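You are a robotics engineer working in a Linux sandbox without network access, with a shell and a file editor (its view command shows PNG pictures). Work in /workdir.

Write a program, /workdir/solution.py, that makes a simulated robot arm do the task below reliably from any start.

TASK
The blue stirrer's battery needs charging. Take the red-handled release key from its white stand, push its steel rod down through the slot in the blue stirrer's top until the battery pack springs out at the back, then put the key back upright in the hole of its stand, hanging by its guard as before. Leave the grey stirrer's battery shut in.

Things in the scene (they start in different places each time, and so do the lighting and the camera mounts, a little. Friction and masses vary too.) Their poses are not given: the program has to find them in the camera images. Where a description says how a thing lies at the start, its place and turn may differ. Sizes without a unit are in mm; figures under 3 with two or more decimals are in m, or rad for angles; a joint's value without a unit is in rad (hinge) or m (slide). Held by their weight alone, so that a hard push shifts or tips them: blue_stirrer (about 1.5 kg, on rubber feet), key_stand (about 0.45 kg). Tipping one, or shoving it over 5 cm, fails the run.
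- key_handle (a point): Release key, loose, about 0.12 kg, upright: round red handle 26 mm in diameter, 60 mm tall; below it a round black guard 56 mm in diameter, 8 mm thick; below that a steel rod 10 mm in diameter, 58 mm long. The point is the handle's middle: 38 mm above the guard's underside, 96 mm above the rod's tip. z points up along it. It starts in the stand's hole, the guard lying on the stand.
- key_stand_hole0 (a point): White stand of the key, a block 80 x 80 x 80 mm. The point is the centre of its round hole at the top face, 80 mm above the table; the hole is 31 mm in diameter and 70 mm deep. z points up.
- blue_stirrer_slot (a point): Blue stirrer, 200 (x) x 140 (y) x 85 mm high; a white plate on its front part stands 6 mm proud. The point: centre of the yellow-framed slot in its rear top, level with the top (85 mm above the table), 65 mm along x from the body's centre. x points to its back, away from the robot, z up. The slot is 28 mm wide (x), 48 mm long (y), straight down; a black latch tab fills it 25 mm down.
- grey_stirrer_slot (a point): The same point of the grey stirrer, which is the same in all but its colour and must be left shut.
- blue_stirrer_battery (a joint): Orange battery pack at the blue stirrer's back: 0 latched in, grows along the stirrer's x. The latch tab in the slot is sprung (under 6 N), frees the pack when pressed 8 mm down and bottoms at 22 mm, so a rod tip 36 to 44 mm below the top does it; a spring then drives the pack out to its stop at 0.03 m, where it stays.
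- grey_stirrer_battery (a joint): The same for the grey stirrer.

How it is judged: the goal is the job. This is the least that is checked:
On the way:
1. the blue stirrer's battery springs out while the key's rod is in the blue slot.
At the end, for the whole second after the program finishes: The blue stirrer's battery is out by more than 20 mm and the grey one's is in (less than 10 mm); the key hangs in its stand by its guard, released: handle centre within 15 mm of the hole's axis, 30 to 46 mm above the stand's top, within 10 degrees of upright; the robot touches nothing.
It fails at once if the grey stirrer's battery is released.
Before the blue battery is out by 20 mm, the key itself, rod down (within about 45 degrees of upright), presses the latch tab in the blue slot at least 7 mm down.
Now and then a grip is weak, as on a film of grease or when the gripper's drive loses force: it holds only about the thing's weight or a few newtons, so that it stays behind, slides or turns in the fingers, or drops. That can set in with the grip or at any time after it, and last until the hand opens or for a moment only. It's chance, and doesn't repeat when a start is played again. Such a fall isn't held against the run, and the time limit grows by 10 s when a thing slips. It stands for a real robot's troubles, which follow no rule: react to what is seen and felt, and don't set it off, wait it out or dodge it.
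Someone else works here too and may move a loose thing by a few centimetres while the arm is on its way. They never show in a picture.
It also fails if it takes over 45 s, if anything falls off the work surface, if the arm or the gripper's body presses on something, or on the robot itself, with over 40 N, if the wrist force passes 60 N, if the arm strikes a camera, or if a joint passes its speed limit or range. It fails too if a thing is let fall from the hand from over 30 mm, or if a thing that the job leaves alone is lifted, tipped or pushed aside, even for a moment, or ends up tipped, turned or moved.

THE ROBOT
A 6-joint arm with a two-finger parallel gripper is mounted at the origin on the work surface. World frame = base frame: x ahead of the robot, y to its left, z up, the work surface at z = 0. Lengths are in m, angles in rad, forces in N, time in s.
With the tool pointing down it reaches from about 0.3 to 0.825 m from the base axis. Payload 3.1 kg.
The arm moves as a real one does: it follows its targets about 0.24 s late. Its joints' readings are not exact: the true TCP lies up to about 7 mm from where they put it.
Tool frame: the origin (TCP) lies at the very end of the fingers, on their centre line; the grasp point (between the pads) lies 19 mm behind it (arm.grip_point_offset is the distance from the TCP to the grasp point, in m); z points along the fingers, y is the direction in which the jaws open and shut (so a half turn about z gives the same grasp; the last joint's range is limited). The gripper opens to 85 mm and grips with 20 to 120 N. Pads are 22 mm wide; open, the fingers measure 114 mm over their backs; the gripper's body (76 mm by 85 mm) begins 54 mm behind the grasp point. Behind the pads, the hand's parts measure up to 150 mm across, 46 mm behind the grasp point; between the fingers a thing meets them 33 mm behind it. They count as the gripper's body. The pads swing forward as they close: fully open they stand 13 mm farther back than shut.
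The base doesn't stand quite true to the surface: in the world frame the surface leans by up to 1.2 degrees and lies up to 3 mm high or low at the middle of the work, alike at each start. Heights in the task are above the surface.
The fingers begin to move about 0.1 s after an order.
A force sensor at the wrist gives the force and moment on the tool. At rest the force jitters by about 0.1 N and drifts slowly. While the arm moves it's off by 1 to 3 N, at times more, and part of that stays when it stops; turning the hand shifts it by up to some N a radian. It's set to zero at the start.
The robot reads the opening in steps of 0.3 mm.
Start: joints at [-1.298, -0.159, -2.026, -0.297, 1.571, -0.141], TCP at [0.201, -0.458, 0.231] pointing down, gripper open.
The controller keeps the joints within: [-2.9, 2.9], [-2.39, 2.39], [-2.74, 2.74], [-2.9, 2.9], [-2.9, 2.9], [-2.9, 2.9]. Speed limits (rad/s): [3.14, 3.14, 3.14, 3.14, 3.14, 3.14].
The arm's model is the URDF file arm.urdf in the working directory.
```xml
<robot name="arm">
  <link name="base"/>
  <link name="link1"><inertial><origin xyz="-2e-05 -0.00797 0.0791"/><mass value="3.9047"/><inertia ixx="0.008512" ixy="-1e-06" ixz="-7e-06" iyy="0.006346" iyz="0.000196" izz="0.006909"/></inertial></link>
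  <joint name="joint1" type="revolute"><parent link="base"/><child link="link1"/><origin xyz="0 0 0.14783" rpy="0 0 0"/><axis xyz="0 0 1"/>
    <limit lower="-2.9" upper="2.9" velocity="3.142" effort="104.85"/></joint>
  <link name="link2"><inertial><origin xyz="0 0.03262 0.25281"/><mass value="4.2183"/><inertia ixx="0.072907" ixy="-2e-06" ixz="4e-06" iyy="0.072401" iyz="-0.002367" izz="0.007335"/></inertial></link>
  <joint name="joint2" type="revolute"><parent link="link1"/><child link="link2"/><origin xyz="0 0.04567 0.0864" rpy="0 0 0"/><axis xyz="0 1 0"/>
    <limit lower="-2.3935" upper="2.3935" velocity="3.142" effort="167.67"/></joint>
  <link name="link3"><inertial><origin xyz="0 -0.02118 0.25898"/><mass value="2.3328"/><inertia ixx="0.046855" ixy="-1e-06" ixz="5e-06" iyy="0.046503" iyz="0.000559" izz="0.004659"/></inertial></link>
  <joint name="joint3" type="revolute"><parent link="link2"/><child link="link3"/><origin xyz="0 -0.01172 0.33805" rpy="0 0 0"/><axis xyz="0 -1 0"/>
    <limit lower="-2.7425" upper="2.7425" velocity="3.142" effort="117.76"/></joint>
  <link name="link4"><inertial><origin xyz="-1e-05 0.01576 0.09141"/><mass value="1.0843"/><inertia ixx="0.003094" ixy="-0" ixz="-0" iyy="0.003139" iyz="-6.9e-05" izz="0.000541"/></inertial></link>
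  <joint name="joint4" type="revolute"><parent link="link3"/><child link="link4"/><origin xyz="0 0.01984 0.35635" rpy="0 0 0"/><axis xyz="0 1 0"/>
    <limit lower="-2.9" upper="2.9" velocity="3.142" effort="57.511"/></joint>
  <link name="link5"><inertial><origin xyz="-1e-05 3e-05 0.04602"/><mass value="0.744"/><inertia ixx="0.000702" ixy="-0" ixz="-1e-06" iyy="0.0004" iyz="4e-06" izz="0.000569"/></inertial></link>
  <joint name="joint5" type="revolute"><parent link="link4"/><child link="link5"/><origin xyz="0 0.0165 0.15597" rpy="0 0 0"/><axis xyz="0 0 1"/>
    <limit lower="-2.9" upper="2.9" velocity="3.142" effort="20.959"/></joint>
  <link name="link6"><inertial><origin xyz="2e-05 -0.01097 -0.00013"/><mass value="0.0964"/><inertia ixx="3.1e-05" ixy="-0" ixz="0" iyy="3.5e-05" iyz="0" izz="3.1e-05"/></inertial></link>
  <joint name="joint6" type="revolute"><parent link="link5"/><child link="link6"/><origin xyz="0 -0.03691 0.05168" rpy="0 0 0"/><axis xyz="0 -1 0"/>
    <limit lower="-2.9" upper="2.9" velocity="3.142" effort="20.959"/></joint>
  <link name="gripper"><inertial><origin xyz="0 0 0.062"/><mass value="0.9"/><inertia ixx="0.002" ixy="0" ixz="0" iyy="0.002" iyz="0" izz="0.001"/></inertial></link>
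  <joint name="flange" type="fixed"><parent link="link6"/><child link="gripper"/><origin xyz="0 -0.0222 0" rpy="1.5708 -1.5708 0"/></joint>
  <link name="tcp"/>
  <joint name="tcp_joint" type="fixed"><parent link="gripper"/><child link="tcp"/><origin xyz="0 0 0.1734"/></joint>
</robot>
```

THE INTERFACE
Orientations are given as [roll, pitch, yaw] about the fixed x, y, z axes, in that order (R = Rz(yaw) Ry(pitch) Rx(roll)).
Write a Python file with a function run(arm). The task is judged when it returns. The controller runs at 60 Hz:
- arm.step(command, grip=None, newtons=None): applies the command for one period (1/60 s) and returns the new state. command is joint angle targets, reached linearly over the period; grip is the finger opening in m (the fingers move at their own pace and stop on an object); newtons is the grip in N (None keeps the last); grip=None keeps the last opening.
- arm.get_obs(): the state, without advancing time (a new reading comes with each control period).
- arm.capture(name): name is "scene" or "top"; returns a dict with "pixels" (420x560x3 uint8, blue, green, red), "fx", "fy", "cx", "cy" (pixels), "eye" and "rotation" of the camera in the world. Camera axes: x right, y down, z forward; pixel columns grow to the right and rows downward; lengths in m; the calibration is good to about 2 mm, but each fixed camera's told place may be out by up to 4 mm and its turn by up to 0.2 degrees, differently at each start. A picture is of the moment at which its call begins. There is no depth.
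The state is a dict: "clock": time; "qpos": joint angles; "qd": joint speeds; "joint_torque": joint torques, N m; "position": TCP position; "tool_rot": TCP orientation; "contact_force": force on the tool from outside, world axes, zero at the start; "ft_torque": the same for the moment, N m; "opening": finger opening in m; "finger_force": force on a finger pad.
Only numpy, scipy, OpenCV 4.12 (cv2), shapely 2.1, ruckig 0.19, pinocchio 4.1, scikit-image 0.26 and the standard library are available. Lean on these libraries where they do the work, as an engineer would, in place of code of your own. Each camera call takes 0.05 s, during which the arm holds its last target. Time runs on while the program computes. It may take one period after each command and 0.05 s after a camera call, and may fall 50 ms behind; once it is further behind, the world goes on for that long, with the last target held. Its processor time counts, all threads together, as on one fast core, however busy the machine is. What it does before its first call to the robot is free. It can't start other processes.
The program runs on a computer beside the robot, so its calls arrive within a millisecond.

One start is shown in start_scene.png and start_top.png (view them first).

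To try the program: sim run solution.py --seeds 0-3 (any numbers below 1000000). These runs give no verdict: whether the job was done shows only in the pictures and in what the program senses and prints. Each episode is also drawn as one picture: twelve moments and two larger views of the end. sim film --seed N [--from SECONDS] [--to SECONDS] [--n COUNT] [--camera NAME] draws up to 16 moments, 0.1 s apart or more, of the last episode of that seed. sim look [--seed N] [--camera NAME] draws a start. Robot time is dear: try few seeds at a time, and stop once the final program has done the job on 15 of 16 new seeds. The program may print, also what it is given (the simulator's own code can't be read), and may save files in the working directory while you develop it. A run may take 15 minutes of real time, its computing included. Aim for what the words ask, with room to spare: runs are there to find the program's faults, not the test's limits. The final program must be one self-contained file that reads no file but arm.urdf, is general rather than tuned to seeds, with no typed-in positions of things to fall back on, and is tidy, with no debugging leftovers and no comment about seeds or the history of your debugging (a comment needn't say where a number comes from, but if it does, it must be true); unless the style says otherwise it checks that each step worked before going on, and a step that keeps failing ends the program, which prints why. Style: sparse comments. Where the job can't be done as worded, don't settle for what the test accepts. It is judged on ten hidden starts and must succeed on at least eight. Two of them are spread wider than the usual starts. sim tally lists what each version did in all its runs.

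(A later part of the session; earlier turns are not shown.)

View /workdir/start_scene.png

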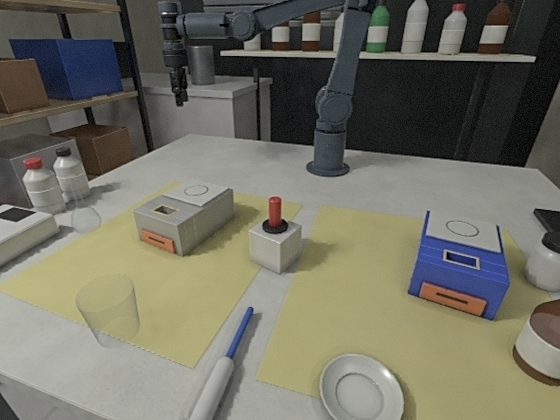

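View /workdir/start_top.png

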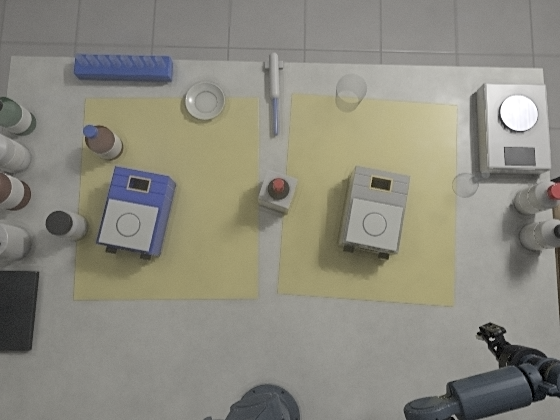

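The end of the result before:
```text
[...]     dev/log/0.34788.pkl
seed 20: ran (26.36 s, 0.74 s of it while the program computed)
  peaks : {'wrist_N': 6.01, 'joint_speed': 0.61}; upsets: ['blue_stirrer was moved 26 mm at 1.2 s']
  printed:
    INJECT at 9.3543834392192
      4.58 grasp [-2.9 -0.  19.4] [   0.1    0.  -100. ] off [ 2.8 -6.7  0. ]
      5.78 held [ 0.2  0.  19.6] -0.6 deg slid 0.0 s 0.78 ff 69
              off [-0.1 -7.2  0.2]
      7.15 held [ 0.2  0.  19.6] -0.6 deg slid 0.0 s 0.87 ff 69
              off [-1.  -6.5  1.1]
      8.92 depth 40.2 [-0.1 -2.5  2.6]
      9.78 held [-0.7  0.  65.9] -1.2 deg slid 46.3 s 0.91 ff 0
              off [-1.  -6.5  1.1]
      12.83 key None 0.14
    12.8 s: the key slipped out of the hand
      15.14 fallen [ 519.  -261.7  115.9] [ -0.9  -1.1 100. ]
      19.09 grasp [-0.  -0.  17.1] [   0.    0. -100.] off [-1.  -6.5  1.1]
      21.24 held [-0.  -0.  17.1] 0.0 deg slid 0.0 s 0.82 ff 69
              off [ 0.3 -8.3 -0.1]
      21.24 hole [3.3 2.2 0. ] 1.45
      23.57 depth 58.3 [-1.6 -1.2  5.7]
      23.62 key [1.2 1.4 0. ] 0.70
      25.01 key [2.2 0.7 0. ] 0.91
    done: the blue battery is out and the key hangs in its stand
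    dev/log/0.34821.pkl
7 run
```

```bash
cd /workdir; PYTHONPATH=dev python - <<'E'
from ed import rep
s=open('solution.py').read()
def between(a,b): return s[s.index(a):s.index(b)]
rep(between("    def grasps(self","    def recover_key"),'''    def grasps(self, origin, axis):
        """(rotation, point on the handle, opening) of grasps that clear the things, best first."""
        level = unit(np.cross(axis, UP) + [1e-6, 0, 0])
        rotations, slants = [], []
        for roll, slant in product(np.radians(np.arange(0, 360, 10)), GRASP_SLANTS):
            jaws = turn(axis, roll) @ level
            fingers = turn(jaws, slant) @ -axis
            rotations.append(np.column_stack([np.cross(jaws, fingers), jaws, fingers]))
            slants.append(slant)
        rotations, slants = np.array(rotations), np.array(slants)
        steepness = -rotations[:, 2, 2]

        def gaps(point, local, bite):
            return self.bench.clearance(point + (local + bite * UP) @ rotations.transpose(0, 2, 1))

        options = []
        for along, opening in product((0.036, 0.05), (0.06, 0.044)):
            point, spheres = origin + along * axis, hand_spheres(opening)
            tips = gaps(point, fingertip_corners(opening), LEAST_BITE).min(axis=1)
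            body = np.min([gaps(point, spheres[:, :3], bite) - spheres[:, 3]
                           for bite in (0.012, -0.015, -0.04)], axis=(0, 2))
            costs = (0.005 * (slants ** 2 - 2 * steepness) - 0.1 * opening
                     - np.minimum(body, 0.01) - 2 * np.minimum(tips, 0.003))
            usable = (steepness > 0.45) & (np.minimum(tips, body) > -0.003)
            options += [(costs[n], rotations[n], point, opening) for n in np.flatnonzero(usable)]
        return [option[1:] for option in sorted(options, key=lambda option: option[0])]

    def can_hang(self, held):
        """Whether the arm can put a key that is held so into its stand."""
        try:
            self.nearest_pose(lambda rotation, tip: carrying(held, rotation, tip),
                              self.bench.hole + CARRY * UP, SKEW, CARRY + ROD_LENGTH + 0.002)
        except Setback:
            return False
        return True

    def plan_pick_up(self, origin, axis):
        """(joints well above, hand pose before the grasp, at the grasp, opening) for a fallen key.

        A grasp from which the key can be hung up is preferred.
        """
        robot, fallback, hangs = self.robot, None, {}
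        for rotation, point, opening in self.grasps(origin, axis):
            held = np.array([(origin - point) @ rotation - LEAST_BITE * UP, axis @ rotation])
            kind = tuple(held.round(3).flat)
            if kind not in hangs:
                hangs[kind] = angle_between(held[1], -UP) < np.pi / 2 and self.can_hang(held)
            if fallback and not hangs[kind]:
                continue
            plans = []
            for flip in (1, -1):
                grasp = pin.SE3(rotation * [flip, flip, 1], point + PAD_CENTRE * rotation[:, 2])
                before = shifted(grasp, -0.06 * rotation[:, 2])
                high = shifted(before, max(0.2 - before.translation[2], 0) * UP)
                q, q_high = robot.posture(grasp), robot.posture(high)
                if q is not None and q_high is not None and self.wrist_room(q) > 0.01:
                    plans.append((q_high, before, grasp, opening))
            plan = min(plans, key=lambda p: abs(p[0][5]), default=None)
            if plan and hangs[kind]:
                return plan
            fallback = fallback or plan
        if fallback is None:
            raise Setback("the hand cannot get at the key where it lies")
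        return fallback

    def plan_lay_down(self):
        """(hand pose, joints above it) that lay the key on open bench, side-on to the arm."""
        robot, bench = self.robot, self.bench
        origin, axis = self.held
        in_hand = np.column_stack([axis, [0, 1, 0], np.cross(axis, [0, 1, 0])])
        plans = []
        for reach, bearing, way, flip in product((0.33, 0.38), np.linspace(-0.5, 0.75, 6), (1, -1), (1, -1)):
            outward = turn(UP, bearing)[:, 0]
            lying = unit(way * np.cross(UP, outward) - 0.25 * UP)
            rotation = np.column_stack([lying, flip * outward, np.cross(lying, flip * outward)]) @ in_hand.T
            place = reach * outward + 0.028 * UP
            hand = pin.SE3(rotation, place - rotation @ origin)
            q = robot.posture(shifted(hand, 0.17 * UP)) if rotation[2, 2] < 0 else None
            if q is not None:
                room = bench.clearance(place + np.outer([-0.06, 0, 0.06, 0.12], lying), surface=False).min()
                plans.append((0.01 * np.linalg.norm(q - robot.target) - min(room, 0.1), hand, q))
        if not plans:
            raise Failure("no place to lay the key for a better grip")
        return min(plans, key=lambda plan: plan[0])[1:]

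    def lay_down(self):
        robot = self.robot
        hand, q = self.plan_lay_down()
        self.swing_clear(q)
        robot.line(shifted(hand, 0.025 * UP), force=12.0, settle=0.15)
        robot.line(shifted(hand, -0.012 * UP), speed=0.045, force=4.0, with_key=True)
        self.held = None
        robot.open(RELEASE)

''',
"""                robot.rise_to(SAFE_HEIGHT)
                return
""","""                robot.rise_to(SAFE_HEIGHT)
                if not self.can_hang(self.held):
                    self.check_grip()
                    self.lay_down()
                return
""",
"        robot.swing(q, settle=0)\n        if robot.line(before","        self.swing_clear(q)\n        if robot.line(before",
"robot.swing(robot.home, settle=0)","self.swing_clear(robot.home)",
"robot.swing(q if above is None else above, settle=0)","self.swing_clear(q if above is None else above)",
"def swing(self, goal, settle=0.7):","def swing(self, goal):","self.follow(targets, 25.0, settle)","self.follow(targets, force=25.0, settle=0)",
"1.9 / length, 4.5 / length","2.1 / length, 5.0 / length",
"    def travel(self",'''    def swing_clear(self, q):
        """Move joint by joint, by way of the start posture if the hand would pass too low."""
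        robot = self.robot
        for between in np.linspace(robot.target, q, 12)[2:-2]:
            if self.room(between) < 0.03 or self.bench.clearance(robot.forward(between).translation) < 0.1:
                middle = (robot.target + q) / 2
                robot.swing(np.r_[middle[0], robot.home[1:5], middle[5]])
                break
        robot.swing(q)

    def travel(self''',
between("    def rise_to","    def open("),'''    def rise_to(self, z):
        """Lift the hand to height z, or as far towards it as the arm reaches."""
        aim = self.aim()
        for lift in np.arange(z - aim.translation[2], 0.002, -0.03):
            q = self.inverse(shifted(aim, lift * UP), self.target)
            if q is not None and q[2] < -0.3:
                self.line(shifted(aim, lift * UP), speed=0.45, force=40.0, settle=0)
                break

''',
between("    def carrying(self","    def facing_camera"),'''    def carrying(self, rotation, tip):
        return carrying(self.held, rotation, tip)

''',
"class Job:",'''def carrying(held, rotation, tip):
    """The hand pose near rotation that holds the key upright with its rod's end at tip."""
    origin, axis = held
    rotation = pin.Quaternion.FromTwoVectors(rotation @ axis, UP).matrix() @ rotation
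    return pin.SE3(rotation, tip + ROD_LENGTH * UP - rotation @ origin)


class Job:''',
"KEY_SEEN, SLOT_SEEN, HOLE_SEEN =","GRASP_SLANTS = np.radians([0, 20, 40, 52, 64, 75, 84, 100, 120])  # of the fingers to the key\nKEY_SEEN, SLOT_SEEN, HOLE_SEEN =",
'''    def clearance(self, points):
        """Signed distance from points to the surface, the stand and the stirrers."""''','''    def clearance(self, points, surface=True):
        """Signed distance from points to the stand, the stirrers and, if asked, the surface."""''',
"self.surface[:2] - self.surface[2]","self.surface[:2] - self.surface[2] if surface else np.inf",
"reach=0.06):\n        origin, score","reach=0.06, least=KEY_SEEN):\n        origin, score","return origin if score > KEY_SEEN else","return origin if score > least else",
"""        seen = bench.key_in_stand(bench.look("scene"))
        if depth""","""        seen = bench.key_in_stand(bench.look("scene"), 0.02, GRIPPED_KEY_SEEN)
        if depth""",
"""bench.key_in_stand(bench.look("scene"), 0.02)""","""bench.key_in_stand(bench.look("scene"), 0.02, GRIPPED_KEY_SEEN)""",
"KEY_SEEN, SLOT_SEEN, HOLE_SEEN = 0.4, 0.5, 0.6","KEY_SEEN, GRIPPED_KEY_SEEN, SLOT_SEEN, HOLE_SEEN = 0.4, 0.28, 0.5, 0.6",
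"if slip_score > max(firm_score + 0.04, KEY_SEEN):","if slip_score > max(firm_score, KEY_SEEN) + 0.06:",
)
E
cat > dev/t3.py <<'E'
import sys,glob,pickle,os,time,collections;sys.path.insert(0,'.')
import solution as S,numpy as np,pinocchio as pin
class A:
    def __init__(s,d):s.d=d
    def capture(s,n):return s.d[n][0]
    def get_obs(s):return s.d['obs']
M=pin.buildModelFromUrdf('arm.urdf');rng=np.random.default_rng(1);C=collections.Counter();T=[]
for f in sorted(glob.glob('dev/cap_*.pkl'),key=os.path.getmtime):
    j=S.Job(A(pickle.load(open(f,'rb'))),M);b=j.bench;n=0
    while n<15:
        o=b.hole+(b.blue.slot-b.hole)*rng.uniform(0,1)+rng.normal(0,.09,3);o[2]=.027;h=rng.uniform(0,6.3)
        a=np.array([.97*np.cos(h),.97*np.sin(h),-.243])
        if (b.clearance(o+np.outer([-.055,.004,.06],a)+[0,0,.02])<[.005,.026,.013]).any():continue
        n+=1
        for k in range(2):
            t=time.time()
            try:q,bf,g,op=j.plan_pick_up(o,a)
            except S.Setback:C[k,'nogrip']+=1;break
            T.append(time.time()-t);g=S.shifted(g,-.008*g.rotation[:,2])
            j.held=g.actInv(o),g.rotation.T@a
            if j.can_hang(j.held):C[k,'ok']+=1;break
            h,q=j.plan_lay_down();o,a=h.act(j.held[0]),h.rotation@j.held[1]
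            if j.room(j.robot.inverse(h,q))<.01:C['tight']+=1
        else:C['loop']+=1
print(C,max(T))
# gripped-key scores: seated against not seated
P=[];N=[]
for f in glob.glob('dev/log/*.pkl'):
    Cs,L=pickle.load(open(f,'rb'));b=S.Bench(A({c[0]:[c[1]] for c in Cs[:2]}))
    for n,c,o,m in Cs[2:]:
        if n=='scene' and o['finger_force']>20 and np.linalg.norm((o['position']-b.hole)[:2])<.03:
            (P if o['position'][2]<.135 else N).append(round(float(S.find_upright_key(S.View(c),b.hole,.02)[1]),2))
print(sorted(P)[:8],sorted(N)[-8:])
E
OMP_NUM_THREADS=1 python dev/t3.py
```

```text
Traceback (most recent call last):
  File "/workdir/dev/t3.py", line 23, in <module>
    if j.room(j.robot.inverse(h,q))<.01:C['tight']+=1
       ~~~~~~^^^^^^^^^^^^^^^^^^^^^^
  File "/workdir/solution.py", line 574, in room
    hand, spheres = self.robot.forward(q), hand_spheres(RELEASE)
                    ~~~~~~~~~~~~~~~~~~^^^
  File "/workdir/solution.py", line 380, in forward
    pin.framesForwardKinematics(self.model, self.data, q)
    ~~~~~~~~~~~~~~~~~~~~~~~~~~~^^^^^^^^^^^^^^^^^^^^^^^^^^
Boost.Python.ArgumentError: Python argument types in
    None.framesForwardKinematics(Model, Data, NoneType)
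did not match C++ signature:
    framesForwardKinematics(pinocchio::ModelTpl<double, 0, pinocchio::JointCollectionDefaultTpl> model, pinocchio::DataTpl<double, 0, pinocchio::JointCollectionDefaultTpl> {lvalue} data, Eigen::MatrixBase<Eigen::Matrix<double, -1, 1, 0, -1, 1> > q)
```

```bash
cd /workdir; PYTHONPATH=dev python - <<'E'
from ed import rep
rep("product((0.33, 0.38)","product((0.37, 0.42)",
"""            q = robot.posture(shifted(hand, 0.17 * UP)) if rotation[2, 2] < 0 else None
            if q is not None:
""","""            if rotation[2, 2] > 0:
                continue
            q, low = robot.posture(shifted(hand, 0.17 * UP)), robot.posture(shifted(hand, -0.012 * UP))
            if q is not None and low is not None and self.wrist_room(low) > 0.01:
""","np.linspace(-0.5, 0.75, 6)","np.linspace(-1, 1, 9)")
E
OMP_NUM_THREADS=1 python dev/t3.py
```

```text
Counter({(0, 'ok'): 169, (1, 'ok'): 59, (0, 'nogrip'): 12}) 0.5759057998657227
[0.43, 0.44, 0.48, 0.48, 0.49, 0.54, 0.55, 0.59] [0.18, 0.18, 0.18, 0.18, 0.19, 0.19, 0.19, 0.19]
```

```bash
cd /workdir; sed "s/+1.5+6.3\*/+1.95+0.25*/" dev/drop.py > dev/drop2.py; sed -i "/'          off'/d" dev/shim.py; dev/go 19 dev/drop2.py| grep -v " slot \[\|  [2-4]\... key"; grep -q Traceback dev/last.txt || dev/go 21-24 dev/drop2.py | grep -v " slot \[\|  [2-4]\... key"
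```

```text
seed 19: ran (53.08 s, 1.48 s of it while the program computed)
  peaks : {'wrist_N': 15.17, 'joint_speed': 0.7}
  printed:
    INJECT at 6.592767885127787
      4.75 grasp [-1.7 -0.  19.5] [   0.1    0.  -100. ] off [ 1.4 -3.4  0. ]
      5.95 held [-1.8  0.  20.3] -1.0 deg slid 0.0 s 0.95 ff 69
      8.92 key None 0.13
    8.9 s: the key slipped out of the hand
      11.07 fallen [ 541.6 -213.8   29.4] [-34.7 -91.5 -20.5]
      15.90 grasp [-32.4   0.  -36.9] [86.6 -0.  50. ] off [ 2.3 -3.5 -0. ]
      22.91 fallen [419.5  -3.3  29.4] [  2.3 -97.5 -22.1]
      28.24 grasp [-28.3   0.    3.5] [ 78.8  -0.  -61.6] off [ 2.3 -3.5 -0. ]
      31.68 held [-23.5   0.    0.8] 54.4 deg slid 5.9 s 0.78 ff 69
      31.68 hole [ 0.4 -1.7  0. ] 1.45
      34.02 depth 58.4 [-1.3  0.9  5.1]
      34.08 key [ 1.3 -0.5  0. ] 0.67
      35.46 key [2.1 0.8 0. ] 1.00
      38.38 key [2.1 0.6 0. ] 1.01
      40.02 key [-0.3 -0.   0. ] 1.02
      40.69 key [-0.5  0.2  0. ] 0.93
      40.69 grasp [ 0.6 -0.  19.4] [  -0.1   -0.  -100. ] off [ 2.1 -2.9 -0. ]
      41.89 held [ 1.5  0.  20.2] 0.6 deg slid 0.0 s 0.96 ff 69
      43.67 held [ 1.5  0.  20.2] 0.6 deg slid 0.0 s 0.89 ff 69
      45.46 depth 40.2 [ 0.4 -1.   2.3]
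      46.33 held [ 1.5  0.  20.2] 0.6 deg slid 0.0 s 0.96 ff 69
      47.89 held [ 1.5  0.  20.2] 0.6 deg slid 0.0 s 0.98 ff 69
      47.89 hole [-2.7 -0.8  0. ] 1.43
      50.19 depth 57.9 [-1.7  0.7  6.3]
      50.24 key [0.4 0.1 0. ] 0.78
      51.61 key [ 2.  -0.1  0. ] 1.01
    done: the blue battery is out and the key hangs in its stand
    dev/log/0.34788.pkl
1 run
seed 21: ran (42.8 s, 1.13 s of it while the program computed)
  peaks : {'wrist_N': 7.71, 'joint_speed': 0.73}
  printed:
    INJECT at 6.590185260815612
      4.77 grasp [-0.8  0.  19.4] [   0.1    0.  -100. ] off [ 1.3 -5.   0. ]
      5.97 held [-0.8  0.  19.2] -0.1 deg slid 0.0 s 0.82 ff 69
      8.77 key None 0.07
    8.7 s: the key slipped out of the hand
      11.77 fallen [739.3  10.9  28.3] [ 53.3  79.8 -28.2]
      17.05 grasp [-32.6  -0.  -10.9] [ 96.6  -0.  -26. ] off [ 1.8 -5.4 -0.6]
      20.55 held [-24.    0.   -6.8] 72.7 deg slid 7.6 s 0.85 ff 69
      20.55 hole [ 4.7 -0.7  0. ] 1.14
      21.35 held [-24.    0.   -6.8] 72.7 deg slid 0.0 s 0.85 ff 69
      21.35 hole [0.4 0.3 0. ] 1.05
      23.62 depth 57.7 [-1.3  0.5  6.7]
      23.67 key [-0.   0.2  0. ] 0.75
      25.03 key [0.7 0.1 0. ] 0.99
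      28.48 key [ 1.3 -0.   0. ] 0.98
      30.10 key [-0.5 -0.   0. ] 0.98
      30.77 key [-1.1  0.3  0. ] 1.01
      30.77 grasp [-1.1  0.  19.3] [   0.1    0.  -100. ] off [ 1.4 -5.3 -0. ]
      31.97 held [-0.7  0.  19.9] -1.1 deg slid 0.0 s 0.84 ff 69
      33.52 held [-0.7  0.  19.9] -1.1 deg slid 0.0 s 0.89 ff 69
      35.28 depth 40.3 [0.4 0.1 2.3]
      36.15 held [-0.7  0.  19.9] -1.1 deg slid 0.0 s 0.91 ff 69
      37.67 held [-0.7  0.  19.9] -1.1 deg slid 0.0 s 0.83 ff 69
      37.67 hole [-1.4 -0.1  0. ] 1.09
      39.97 depth 57.7 [-1.6  1.1  6.4]
      40.02 key [ 0.6 -1.1  0. ] 0.81
      41.38 key [ 1.1 -0.3  0. ] 0.98
    done: the blue battery is out and the key hangs in its stand
    dev/log/0.34769.pkl
seed 22: ran (24.82 s, 0.46 s of it while the program computed)
  peaks : {'wrist_N': 5.23, 'joint_speed': 0.42}
  printed:
    INJECT at 6.956045082051791
      4.97 grasp [-0.7 -0.  19.4] [   0.1    0.  -100. ] off [ 0.8 -2.9  0. ]
      6.17 held [ 0.4  0.  20.1] 0.3 deg slid 0.0 s 0.72 ff 26
    6.1 s: the grip is failing, so the key goes back for a new one
      6.47 held [ 0.4  0.  20.1] 0.3 deg slid 0.0 s 0.75 ff 26
      6.47 hole [4.5 3.  0. ] 0.96
      9.07 key [ 6.3 -0.8  0. ] 0.81
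    9.0 s: the key slipped out of the hand
      10.50 key [ 6.2 -0.8  0. ] 0.79
      12.22 key [-0.2 -0.   0. ] 0.83
      12.88 key [-0.4 -0.2  0. ] 0.79
      12.88 grasp [-0.6 -0.  19.3] [   0.1    0.  -100. ] off [-0.5 -3.2  0.1]
      14.08 held [-1.7  0.  19.9] -0.7 deg slid 0.0 s 0.67 ff 69
      15.57 held [-1.7  0.  19.9] -0.7 deg slid 0.0 s 0.82 ff 69
      17.33 depth 40.2 [ 0.5 -0.6  3.3]
      18.20 held [-1.7  0.  19.9] -0.7 deg slid 0.0 s 0.79 ff 69
      19.67 held [-1.7  0.  19.9] -0.7 deg slid 0.0 s 0.64 ff 69
      19.67 hole [-6.2  0.9  0. ] 0.87
      22.02 depth 58.3 [-0.9  0.2  5.3]
      22.07 key [ 1. -0.  0.] 0.58
      23.45 key [1.6 0.4 0. ] 0.82
    done: the blue battery is out and the key hangs in its stand
    dev/log/0.32157.pkl
seed 23: ran (38.83 s, 1.04 s of it while the program computed)
  peaks : {'wrist_N': 7.65, 'joint_speed': 0.47}; upsets: ['blue_stirrer was moved 27 mm at 2.1 s']
  printed:
    INJECT at 6.72662109829744
      4.90 grasp [ 0.2 -0.  19.4] [   0.1    0.  -100. ] off [ 0.5 -3.5  0. ]
      6.10 held [-0.9  0.  19.6] -0.5 deg slid 0.0 s 0.67 ff 69
      8.78 key None 0.21
    8.7 s: the key slipped out of the hand
      11.72 fallen [538.7 154.9  42.5] [-17.8 -69.5  69.6]
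      16.45 grasp [12.1  0.  15. ] [-34.1   0.  -94. ] off [ 2.1 -3.9 -0.1]
      19.47 held [12.1  0.  15. ] -20.0 deg slid 0.0 s 0.54 ff 69
      19.47 hole [ 2.4 -2.5  0. ] 1.25
      21.73 depth 57.5 [-3.6  0.2  7.6]
      21.78 key [-0.5 -0.3  0. ] 0.52
      23.17 key [1.2 0.5 0. ] 0.92
      24.73 key [0.5 0.1 0. ] 0.93
      26.32 key [-0.5 -0.3  0. ] 0.93
      26.98 key [0.8 0.8 0. ] 0.87
      26.98 grasp [ 0.6 -0.  19.3] [   0.1    0.  -100. ] off [ 1.3 -3.2  1.6]
      28.18 held [ 1.1  0.  19.9] -1.0 deg slid 0.0 s 0.77 ff 69
      29.63 held [ 1.1  0.  19.9] -1.0 deg slid 0.0 s 0.77 ff 69
      31.38 depth 40.0 [0.3 0.9 2.4]
      32.25 held [ 1.1  0.  19.9] -1.0 deg slid 0.0 s 0.76 ff 69
      33.73 held [ 1.1  0.  19.9] -1.0 deg slid 0.0 s 0.78 ff 69
      33.73 hole [-0.2 -0.2  0. ] 1.22
      36.02 depth 57.7 [-2.5  0.7  6.6]
      36.07 key [ 0.4 -0.8  0. ] 0.69
      37.43 key [1.2 0.3 0. ] 0.93
    done: the blue battery is out and the key hangs in its stand
    dev/log/0.33854.pkl
seed 24: ran (24.47 s, 1.13 s of it while the program computed)
  peaks : {'wrist_N': 6.93, 'joint_speed': 0.7}; upsets: ['blue_stirrer was moved 35 mm at 1.5 s']
  printed:
    INJECT at 6.919810544738137
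      4.93 grasp [ 1.2 -0.  19.4] [   0.1    0.  -100. ] off [ 1.  -3.6  0. ]
      6.13 held [ 1.1  0.  19.4] -0.4 deg slid 0.0 s 0.83 ff 69
      8.78 key None 0.13
    8.7 s: the key slipped out of the hand
      11.32 fallen [ 443.4 -417.4   29.1] [ 26.4  92.8 -26.4]
      16.44 grasp [31.5  0.  -2.5] [-89.8   0.  -43.9] off [ 1.2 -3.5  0.2]
      19.34 held [31.5  0.  -2.5] -63.9 deg slid 0.0 s 0.76 ff 68
      19.34 hole [5.3 0.5 0. ] 1.06
      21.66 depth 58.4 [-0.9  0.5  6.3]
      21.71 key [-1.8 -0.3  0. ] 0.53
      23.06 key [1.4 0.3 0. ] 0.93
    done: the blue battery is out and the key hangs in its stand
    dev/log/0.33878.pkl
4 run
```

```bash
cd /workdir; cp $(grep "seed 24 drawn" dev/last.txt | awk '{print $NF}') dev/f.png; cp $(sim film --seed 24 --from 6.8 --to 8.2 --n 8 | awk '{print $NF}') dev/g.png; sed -n 365,760p solution.py
```

View /workdir/dev/f.png

View /workdir/dev/g.png

```text


def shifted(hand, offset):
    return pin.SE3(hand.rotation, hand.translation + offset)


class Robot:
    def __init__(self, arm, model):
        self.arm, self.model, self.data = arm, model, model.createData()
        self.tcp = model.getFrameId("tcp")
        self.state = arm.get_obs()
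        self.home = self.target = np.array(self.state["qpos"])
        self.offset = np.zeros(3)

    def forward(self, q):
        pin.framesForwardKinematics(self.model, self.data, q)
        return shifted(self.data.oMf[self.tcp], self.offset)

    def inverse(self, hand, q):
        for _ in range(40):
            now = self.forward(q)
            error = np.r_[hand.translation - now.translation, pin.log3(hand.rotation @ now.rotation.T)]
            if np.linalg.norm(error) < 1e-5:
                return q if np.all(abs(q) < self.model.upperPositionLimit - 0.04) else None
            jacobian = pin.computeFrameJacobian(self.model, self.data, q, self.tcp, pin.LOCAL_WORLD_ALIGNED)
            step = np.linalg.solve(jacobian.T @ jacobian + 1e-6 * np.eye(6), jacobian.T @ error)
            q = q + step / max(1, 2 * abs(step).max())
        return None

    def posture(self, hand):
        """Elbow-up joint angles for a hand pose, clear of singularities, or None."""
        bearing = np.arctan2(hand.translation[1], hand.translation[0])
        q = np.r_[bearing, self.home[1:5], 0.0]
        twist = self.forward(q).rotation.T @ hand.rotation
        q[5] = np.arctan2(twist[1, 0] - twist[0, 1], twist[0, 0] + twist[1, 1])
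        q = self.inverse(hand, q)
        return q if q is not None and q[2] < -0.3 and np.sin(q[4]) > 0.3 and abs(q[5]) < 2.7 else None

    def wrist_points(self, q):
        self.forward(q)
        return np.linspace(self.data.oMi[4].translation, self.data.oMi[6].translation, 4)

    def hand(self):
        self.state = self.arm.get_obs()
        return self.forward(np.array(self.state["qpos"]))

    def aim(self):
        return self.forward(self.target)

    def holds_key(self):
        return abs(self.state["opening"] - HANDLE_WIDTH) < 0.005

    def grip_is_weak(self):
        return self.state["finger_force"] < 0.4 * GRIP_FORCE

    def tick(self, **grip):
        self.state = self.arm.step(self.target, **grip)

    def wait(self, seconds):
        for _ in range(round(seconds / DT)):
            self.tick()

    @staticmethod
    def progress(speed, acceleration):
        """Jerk-limited steps from 0 to 1, one a period."""
        wish, path = ruckig.InputParameter(1), ruckig.Trajectory(1)
        wish.current_position, wish.target_position = [0.0], [1.0]
        wish.max_velocity, wish.max_acceleration, wish.max_jerk = [speed], [acceleration], [8 * acceleration]
        ruckig.Ruckig(1).calculate(wish, path)
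        return [path.at_time(min(t, path.duration))[0][0] for t in np.arange(DT, path.duration + DT, DT)]

    def follow(self, targets, force, settle, with_key=False):
        """Play joint targets. Stop and return False on a change of wrist force or a lost key."""
        calm = np.array(self.state["contact_force"])
        felt = np.zeros(3)
        for n, self.target in enumerate(targets + targets[-1:] * round(settle / DT)):
            self.tick()
            felt += 0.5 * (self.state["contact_force"] - calm - felt)
            if np.linalg.norm(felt) > force or (with_key and not self.holds_key()):
                self.halt()
                return False
            if n >= len(targets) and abs(self.target - self.state["qpos"]).max() < 0.003:
                break
        return True

    def halt(self):
        here = np.array(self.state["qpos"])
        steps = int(abs(here - self.target).max() / (2 * DT)) + 1
        for self.target in np.linspace(self.target, here, steps + 1)[1:]:
            self.tick()
        self.wait(0.25)

    def line(self, goal, speed=0.35, force=25.0, settle=0.6, with_key=False):
        start = self.aim()
        shift, spin = goal.translation - start.translation, pin.log3(goal.rotation @ start.rotation.T)
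        length = max(np.linalg.norm(shift), 0.25 * np.linalg.norm(spin), 1e-4)
        targets = [self.target]
        for s in self.progress(speed / length, 1.3 / length):
            q = self.inverse(pin.SE3(pin.exp3(s * spin) @ start.rotation, start.translation + s * shift),
                             targets[-1])
            if q is None:
                raise Setback("a move is out of the arm's reach")
            steps = int(abs(q - targets[-1]).max() / (2.2 * DT)) + 1
            targets += list(np.linspace(targets[-1], q, steps + 1)[1:])
        return self.follow(targets[1:], force, settle, with_key)

    def swing(self, goal):
        change = goal - self.target
        length = max(abs(change * [1.5, 1.5, 1.2, 1, 1, 0.9]).max(), 1e-4)
        targets = [self.target + s * change for s in self.progress(2.1 / length, 5.0 / length)]
        if not self.follow(targets, force=25.0, settle=0):
            raise Setback("the arm met something on its way")

    def rise_to(self, z):
        """Lift the hand to height z, or as far towards it as the arm reaches."""
        aim = self.aim()
        for lift in np.arange(z - aim.translation[2], 0.002, -0.03):
            q = self.inverse(shifted(aim, lift * UP), self.target)
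            if q is not None and q[2] < -0.3:
                self.line(shifted(aim, lift * UP), speed=0.45, force=40.0, settle=0)
                break

    def open(self, width):
        for _ in range(60):
            self.tick(grip=width)
            if self.state["opening"] > width - 0.004:
                break

    def close(self):
        """Shut the fingers; True if they hold the handle firmly."""
        openings = []
        while len(openings) < 14 or (np.ptp(openings[-6:]) > 0.0005 and len(openings) < 90):
            self.tick(grip=0.0, newtons=GRIP_FORCE)
            openings.append(self.state["opening"])
        return self.holds_key() and not self.grip_is_weak()


def hand_spheres(opening):
    """Rows of (x, y, z, radius) in the tool frame that stand in for the gripper behind its fingertips."""
    pad, tip = opening / 2, -pad_setback(opening)
    finger = np.array([(0, pad + 0.006, tip - 0.025, 0.011), (0, pad + 0.015, tip - 0.052, 0.018),
                       (0, 0.044 + pad / 4, -0.08, 0.018), (0, 0.045, -0.105, 0.02)])
    return np.vstack([finger, finger * [1, -1, 1, 1], [(0, 0, z, 0.043) for z in (-0.11, -0.14, -0.17, -0.24)]])


def fingertip_corners(opening):
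    return np.array([(x, side * (width / 2 + 0.012), -pad_setback(width))
                     for x, side, width in product((-0.011, 0.011), (-1, 1), (HANDLE_WIDTH, opening))])


# ---------------------------------------------------------------- the job

def carrying(held, rotation, tip):
    """The hand pose near rotation that holds the key upright with its rod's end at tip."""
    origin, axis = held
    rotation = pin.Quaternion.FromTwoVectors(rotation @ axis, UP).matrix() @ rotation
    return pin.SE3(rotation, tip + ROD_LENGTH * UP - rotation @ origin)


class Job:
    def __init__(self, arm, model):
        self.robot = Robot(arm, model)
        self.bench = Bench(arm)
        self.held = None  # the key's pose in the tool frame
        self.key_astray = False  # lost or badly held, so it must go back to its stand first
        self.battery_out = False
        self.presses = self.missed_grips = 0

    def run(self):
        setbacks = []
        while self.wants_press() or self.held is not None or self.key_astray:
            try:
                if self.held is None and self.key_astray:
                    self.recover_key()
                elif self.held is None:
                    self.take_from_stand()
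                elif self.wants_press() and not self.key_astray:
                    self.press_latch()
                else:
                    self.hang_up()
            except Setback as setback:
                print(f"{self.robot.state['clock']:.1f} s: {setback}")
                setbacks.append(str(setback))
                if setbacks.count(str(setback)) > TRIES:
                    raise Failure(f"{setback}, again and again") from None
        if not self.battery_out:
            raise Failure("the battery was not seen to come out; the key is back in its stand")

    def wants_press(self):
        return not self.battery_out and self.presses < TRIES

    def rod_tip(self, hand):
        return hand.act(self.held[0] - ROD_LENGTH * self.held[1])

    def note_grasp(self, origin, axis):
        hand, between_jaws = self.robot.hand(), np.array([1.0, 0.0, 1.0])
        self.held = hand.actInv(origin) * between_jaws, unit(hand.rotation.T @ axis * between_jaws)

    def carrying(self, rotation, tip):
        return carrying(self.held, rotation, tip)

    def facing_camera(self, place, skew):
        """Downward hand rotations whose jaws are turned by skew from square to the scene camera."""
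        sight = self.bench.eye - place
        return [turn(UP, np.arctan2(sight[1], sight[0]) + angle) @ np.diag([1.0, -1.0, -1.0])
                for angle in (skew, -skew, np.pi + skew, np.pi - skew)]

    def room(self, q):
        """Least gap between the things and the hand or wrist."""
        hand, spheres = self.robot.forward(q), hand_spheres(RELEASE)
        gaps = self.bench.clearance(spheres[:, :3] @ hand.rotation.T + hand.translation) - spheres[:, 3]
        return min(gaps.min(), self.wrist_room(q))

    def wrist_room(self, q):
        return self.bench.clearance(self.robot.wrist_points(q)).min() - 0.055

    def nearest_pose(self, pose_for, place, skew, descent):
        """A reachable hand pose with room to descend, as near to skew as may be, and its joints."""
        robot = self.robot
        for change in np.radians([0, 15, -15, 30, -30, 45]):
            hands = [pose_for(rotation, place) for rotation in self.facing_camera(place, skew + change)]
            options = [(hand, q) for hand in hands if (q := robot.posture(hand)) is not None]
            for hand, q in sorted(options, key=lambda o: np.linalg.norm(o[1] - robot.target)):
                low = robot.inverse(shifted(hand, -descent * UP), q)
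                if low is not None and self.room(low) > 0.004:
                    return hand, q
        raise Setback("the arm cannot reach the place")

    def swing_clear(self, q):
        """Move joint by joint, by way of the start posture if the hand would pass too low."""
        robot = self.robot
        for between in np.linspace(robot.target, q, 12)[2:-2]:
            if self.room(between) < 0.03 or self.bench.clearance(robot.forward(between).translation) < 0.1:
                middle = (robot.target + q) / 2
                robot.swing(np.r_[middle[0], robot.home[1:5], middle[5]])
                break
        robot.swing(q)

    def travel(self, hand, q):
        """Go straight to a pose above the things, or by a higher way if the wrist must turn far."""
        robot = self.robot
        if np.any(abs(q - robot.target)[3:] > [0.8, 0.5, 2.0]):
            robot.rise_to(SAFE_HEIGHT)
            above = robot.posture(shifted(hand, max(SAFE_HEIGHT - hand.translation[2], 0) * UP))
            self.swing_clear(q if above is None else above)
        if not robot.line(hand, speed=0.55, force=14.0):
            robot.rise_to(robot.aim().translation[2] + 0.03)
            raise Setback("the hand met something on its way")

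    def let_go(self):
        """Open, back away and look whether the key hangs in its stand."""
        robot, bench = self.robot, self.bench
        self.held = None
        if robot.state["opening"] > HANDLE_WIDTH / 2:
            robot.open(RELEASE)
        robot.rise_to(max(bench.hole[2] + 0.11, robot.aim().translation[2] + 0.015))
        robot.wait(0.3)
        robot.open(RELEASE)
        seen = bench.key_in_stand(bench.look("scene"))
        self.key_astray = seen is None or np.linalg.norm(seen - bench.hole) > 0.015

    def check_grip(self):
        if not self.robot.holds_key():
            self.let_go()
            raise Setback("the key slipped out of the hand")

    def fit_in_jaws(self, view, hand, low, high, samples, blind=np.zeros(3)):
        """Fit the key's (sideways shift, slide, tilt) between the jaws; return them, its pose and the score.

        blind is the direction along the pads in which the hand's place was unknown at the grasp:
        a key found off centre then tells of an opposite offset of the hand.
        """
        origin, axis = self.held
        crosswise = np.cross(axis, [0, 1, 0])

        def pose(x):
            axes = np.cos(x[..., 2:]) * axis + np.sin(x[..., 2:]) * crosswise
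            return origin + HANDLE_MIDDLE * (axis - axes) + x[..., :1] * crosswise + x[..., 1:2] * axes, axes

        def score(x):
            origins, axes = pose(x)
            return key_score(view, origins @ hand.rotation.T + hand.translation - x[:, :1] * blind,
                             axes @ hand.rotation.T) - 2 * abs(x[:, 0]) - 0.15 * abs(x[:, 2])

        x, best = maximise(score, low, high, samples)
        return x, pose(x), best

    def settle_grasp(self, blind):
        """Learn how far off the pads' centre the key was gripped."""
        self.check_grip()
        hand, view = self.robot.hand(), self.bench.look("scene")
        span = np.array([0.011, 0.002, 0.02])
        x, pose, score = self.fit_in_jaws(view, hand, -span, span, 100, blind)
        if score > KEY_SEEN and abs(x[1]) < 0.9 * span[1]:
            self.held, self.robot.offset = pose, self.robot.offset - x[0] * blind

    def inspect_key(self):
        """Correct for a slip of the key or else for the arm's error; return the view and the slip."""
        self.check_grip()
        hand, view = self.robot.hand(), self.bench.look("scene")
        origin, axis = hand.act(self.held[0]), hand.rotation @ self.held[1]
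        sight = unit(origin - view.eye)
        sideways = unit(np.cross(sight, UP))
        picture_plane = np.array([sideways, np.cross(sideways, sight)])
        error, firm_score = maximise(lambda x: key_score(view, origin + x @ picture_plane, axis),
                                     [-0.007, -0.004], [0.007, 0.004], 100)
        x, pose, slip_score = self.fit_in_jaws(view, hand, [-0.015, -0.05, -0.9], [0.015, 0.025, 0.9], 2500)
        self.check_grip()
        if slip_score > max(firm_score, KEY_SEEN) + 0.06:
            self.held = pose
            return view, np.hypot(x[1], ROD_LENGTH * x[2])
        if firm_score > KEY_SEEN:
            self.robot.offset = self.robot.offset + error @ picture_plane
        return view, 0.0

    def insist_on_firm_grip(self, slid):
        if slid > 0.007 or self.robot.grip_is_weak():
            self.key_astray = True
            raise Setback("the grip is failing, so the key goes back for a new one")

    def take_from_stand(self):
        robot, bench = self.robot, self.bench
        grasp_height, approach = (HANDLE_MIDDLE - PAD_CENTRE) * UP, 0.07 * UP
        above = bench.hole + grasp_height + approach
        skew = np.pi / 3 * (self.missed_grips % 2)
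        hover, q = self.nearest_pose(pin.SE3, above, skew, approach[2])
        robot.tick(grip=OPEN)
        self.travel(hover, q)
        origin = bench.key_in_stand(bench.look("scene"))
        if origin is None:
            self.key_astray = True
            raise Setback("the key is not in its stand")
        bench.hole = origin
        grasp = pin.SE3(hover.rotation, origin + grasp_height)
        robot.line(shifted(grasp, approach), settle=0)
        arrived = robot.line(grasp, speed=0.08, force=7.0)
        seen = bench.key_in_stand(bench.look("scene")) if arrived else None
        if seen is None or np.linalg.norm(seen - origin) > 0.004:
            robot.line(shifted(grasp, approach), force=40.0)
            raise Setback("the key was not where the hand came down")
        if not robot.close():
            self.missed_grips += not robot.holds_key()
            self.let_go()
            raise Setback("no firm grip on the key")
        hand, seen = robot.hand(), bench.key_in_stand(bench.look("scene"), 0.02, GRIPPED_KEY_SEEN)
        if seen is not None:
            # The jaws have centred the key, which shows the hand's offset in their direction.
            jaws, origin = hand.rotation[:, 1], seen
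            robot.offset = robot.offset + jaws * ((seen - hand.translation) @ jaws)
        self.note_grasp(origin, UP)
        lifted, _ = self.nearest_pose(self.carrying, bench.hole + CARRY * UP, SKEW, 0)
        robot.line(lifted, settle=0.2)
        self.settle_grasp(blind=hand.rotation[:, 0])
        view, slid = self.inspect_key()
        self.insist_on_firm_grip(slid)
        bench.update_slot(view)

    def bring_over(self, place, update):
        """Hold the rod's tip over place(), looking again until the two agree."""
        robot = self.robot
        self.check_grip()
        tip = place() + CARRY * UP
        robot.rise_to(robot.aim().translation[2] + (tip - self.rod_tip(robot.aim()))[2] - 0.005)
        self.travel(*self.nearest_pose(self.carrying, tip, SKEW, CARRY + ROD_LENGTH))
        for _ in range(TRIES):
            view, _ = self.inspect_key()
            if not update(view):
                robot.line(self.carrying(robot.aim().rotation, place() + 2 * CARRY * UP))
                continue
            hand = robot.hand()
            miss = self.rod_tip(hand) - place()
            if np.linalg.norm(miss[:2]) < 0.008 and angle_between(hand.rotation @ self.held[1], UP) < 0.1:
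                if robot.line(self.carrying(robot.aim().rotation, place() + 0.015 * UP), force=10.0, settle=0):
                    return
            robot.line(self.carrying(robot.aim().rotation, place() + CARRY * UP), force=14.0)
        raise Setback("cannot line the rod up with the opening")

    def lower_tip(self, place, depth, force):
        """Guarded move of the rod's tip to depth below place; return the depth reached."""
        goal = self.carrying(self.robot.aim().rotation, place - depth * UP)
        self.robot.line(goal, speed=0.06, force=force, settle=0.4, with_key=True)
        self.check_grip()
        return (place - self.rod_tip(self.robot.hand()))[2]

    def learn_from_touch(self, place):
        """A rod that stands on the face beside the opening shows its error along the line of sight."""
        self.inspect_key()
        tip = self.rod_tip(self.robot.hand())
        sight = tip - self.bench.eye
        self.robot.offset = self.robot.offset + sight / sight[2] * np.clip((place - tip)[2], -0.004, 0.004)

    def press_latch(self):
        robot, bench = self.robot, self.bench
        self.bring_over(lambda: bench.blue.slot, bench.update_slot)
        if abs(self.lower_tip(bench.blue.slot, PRESS_DEPTH, 10.0)) < 0.01:
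            self.learn_from_touch(bench.blue.slot)
```

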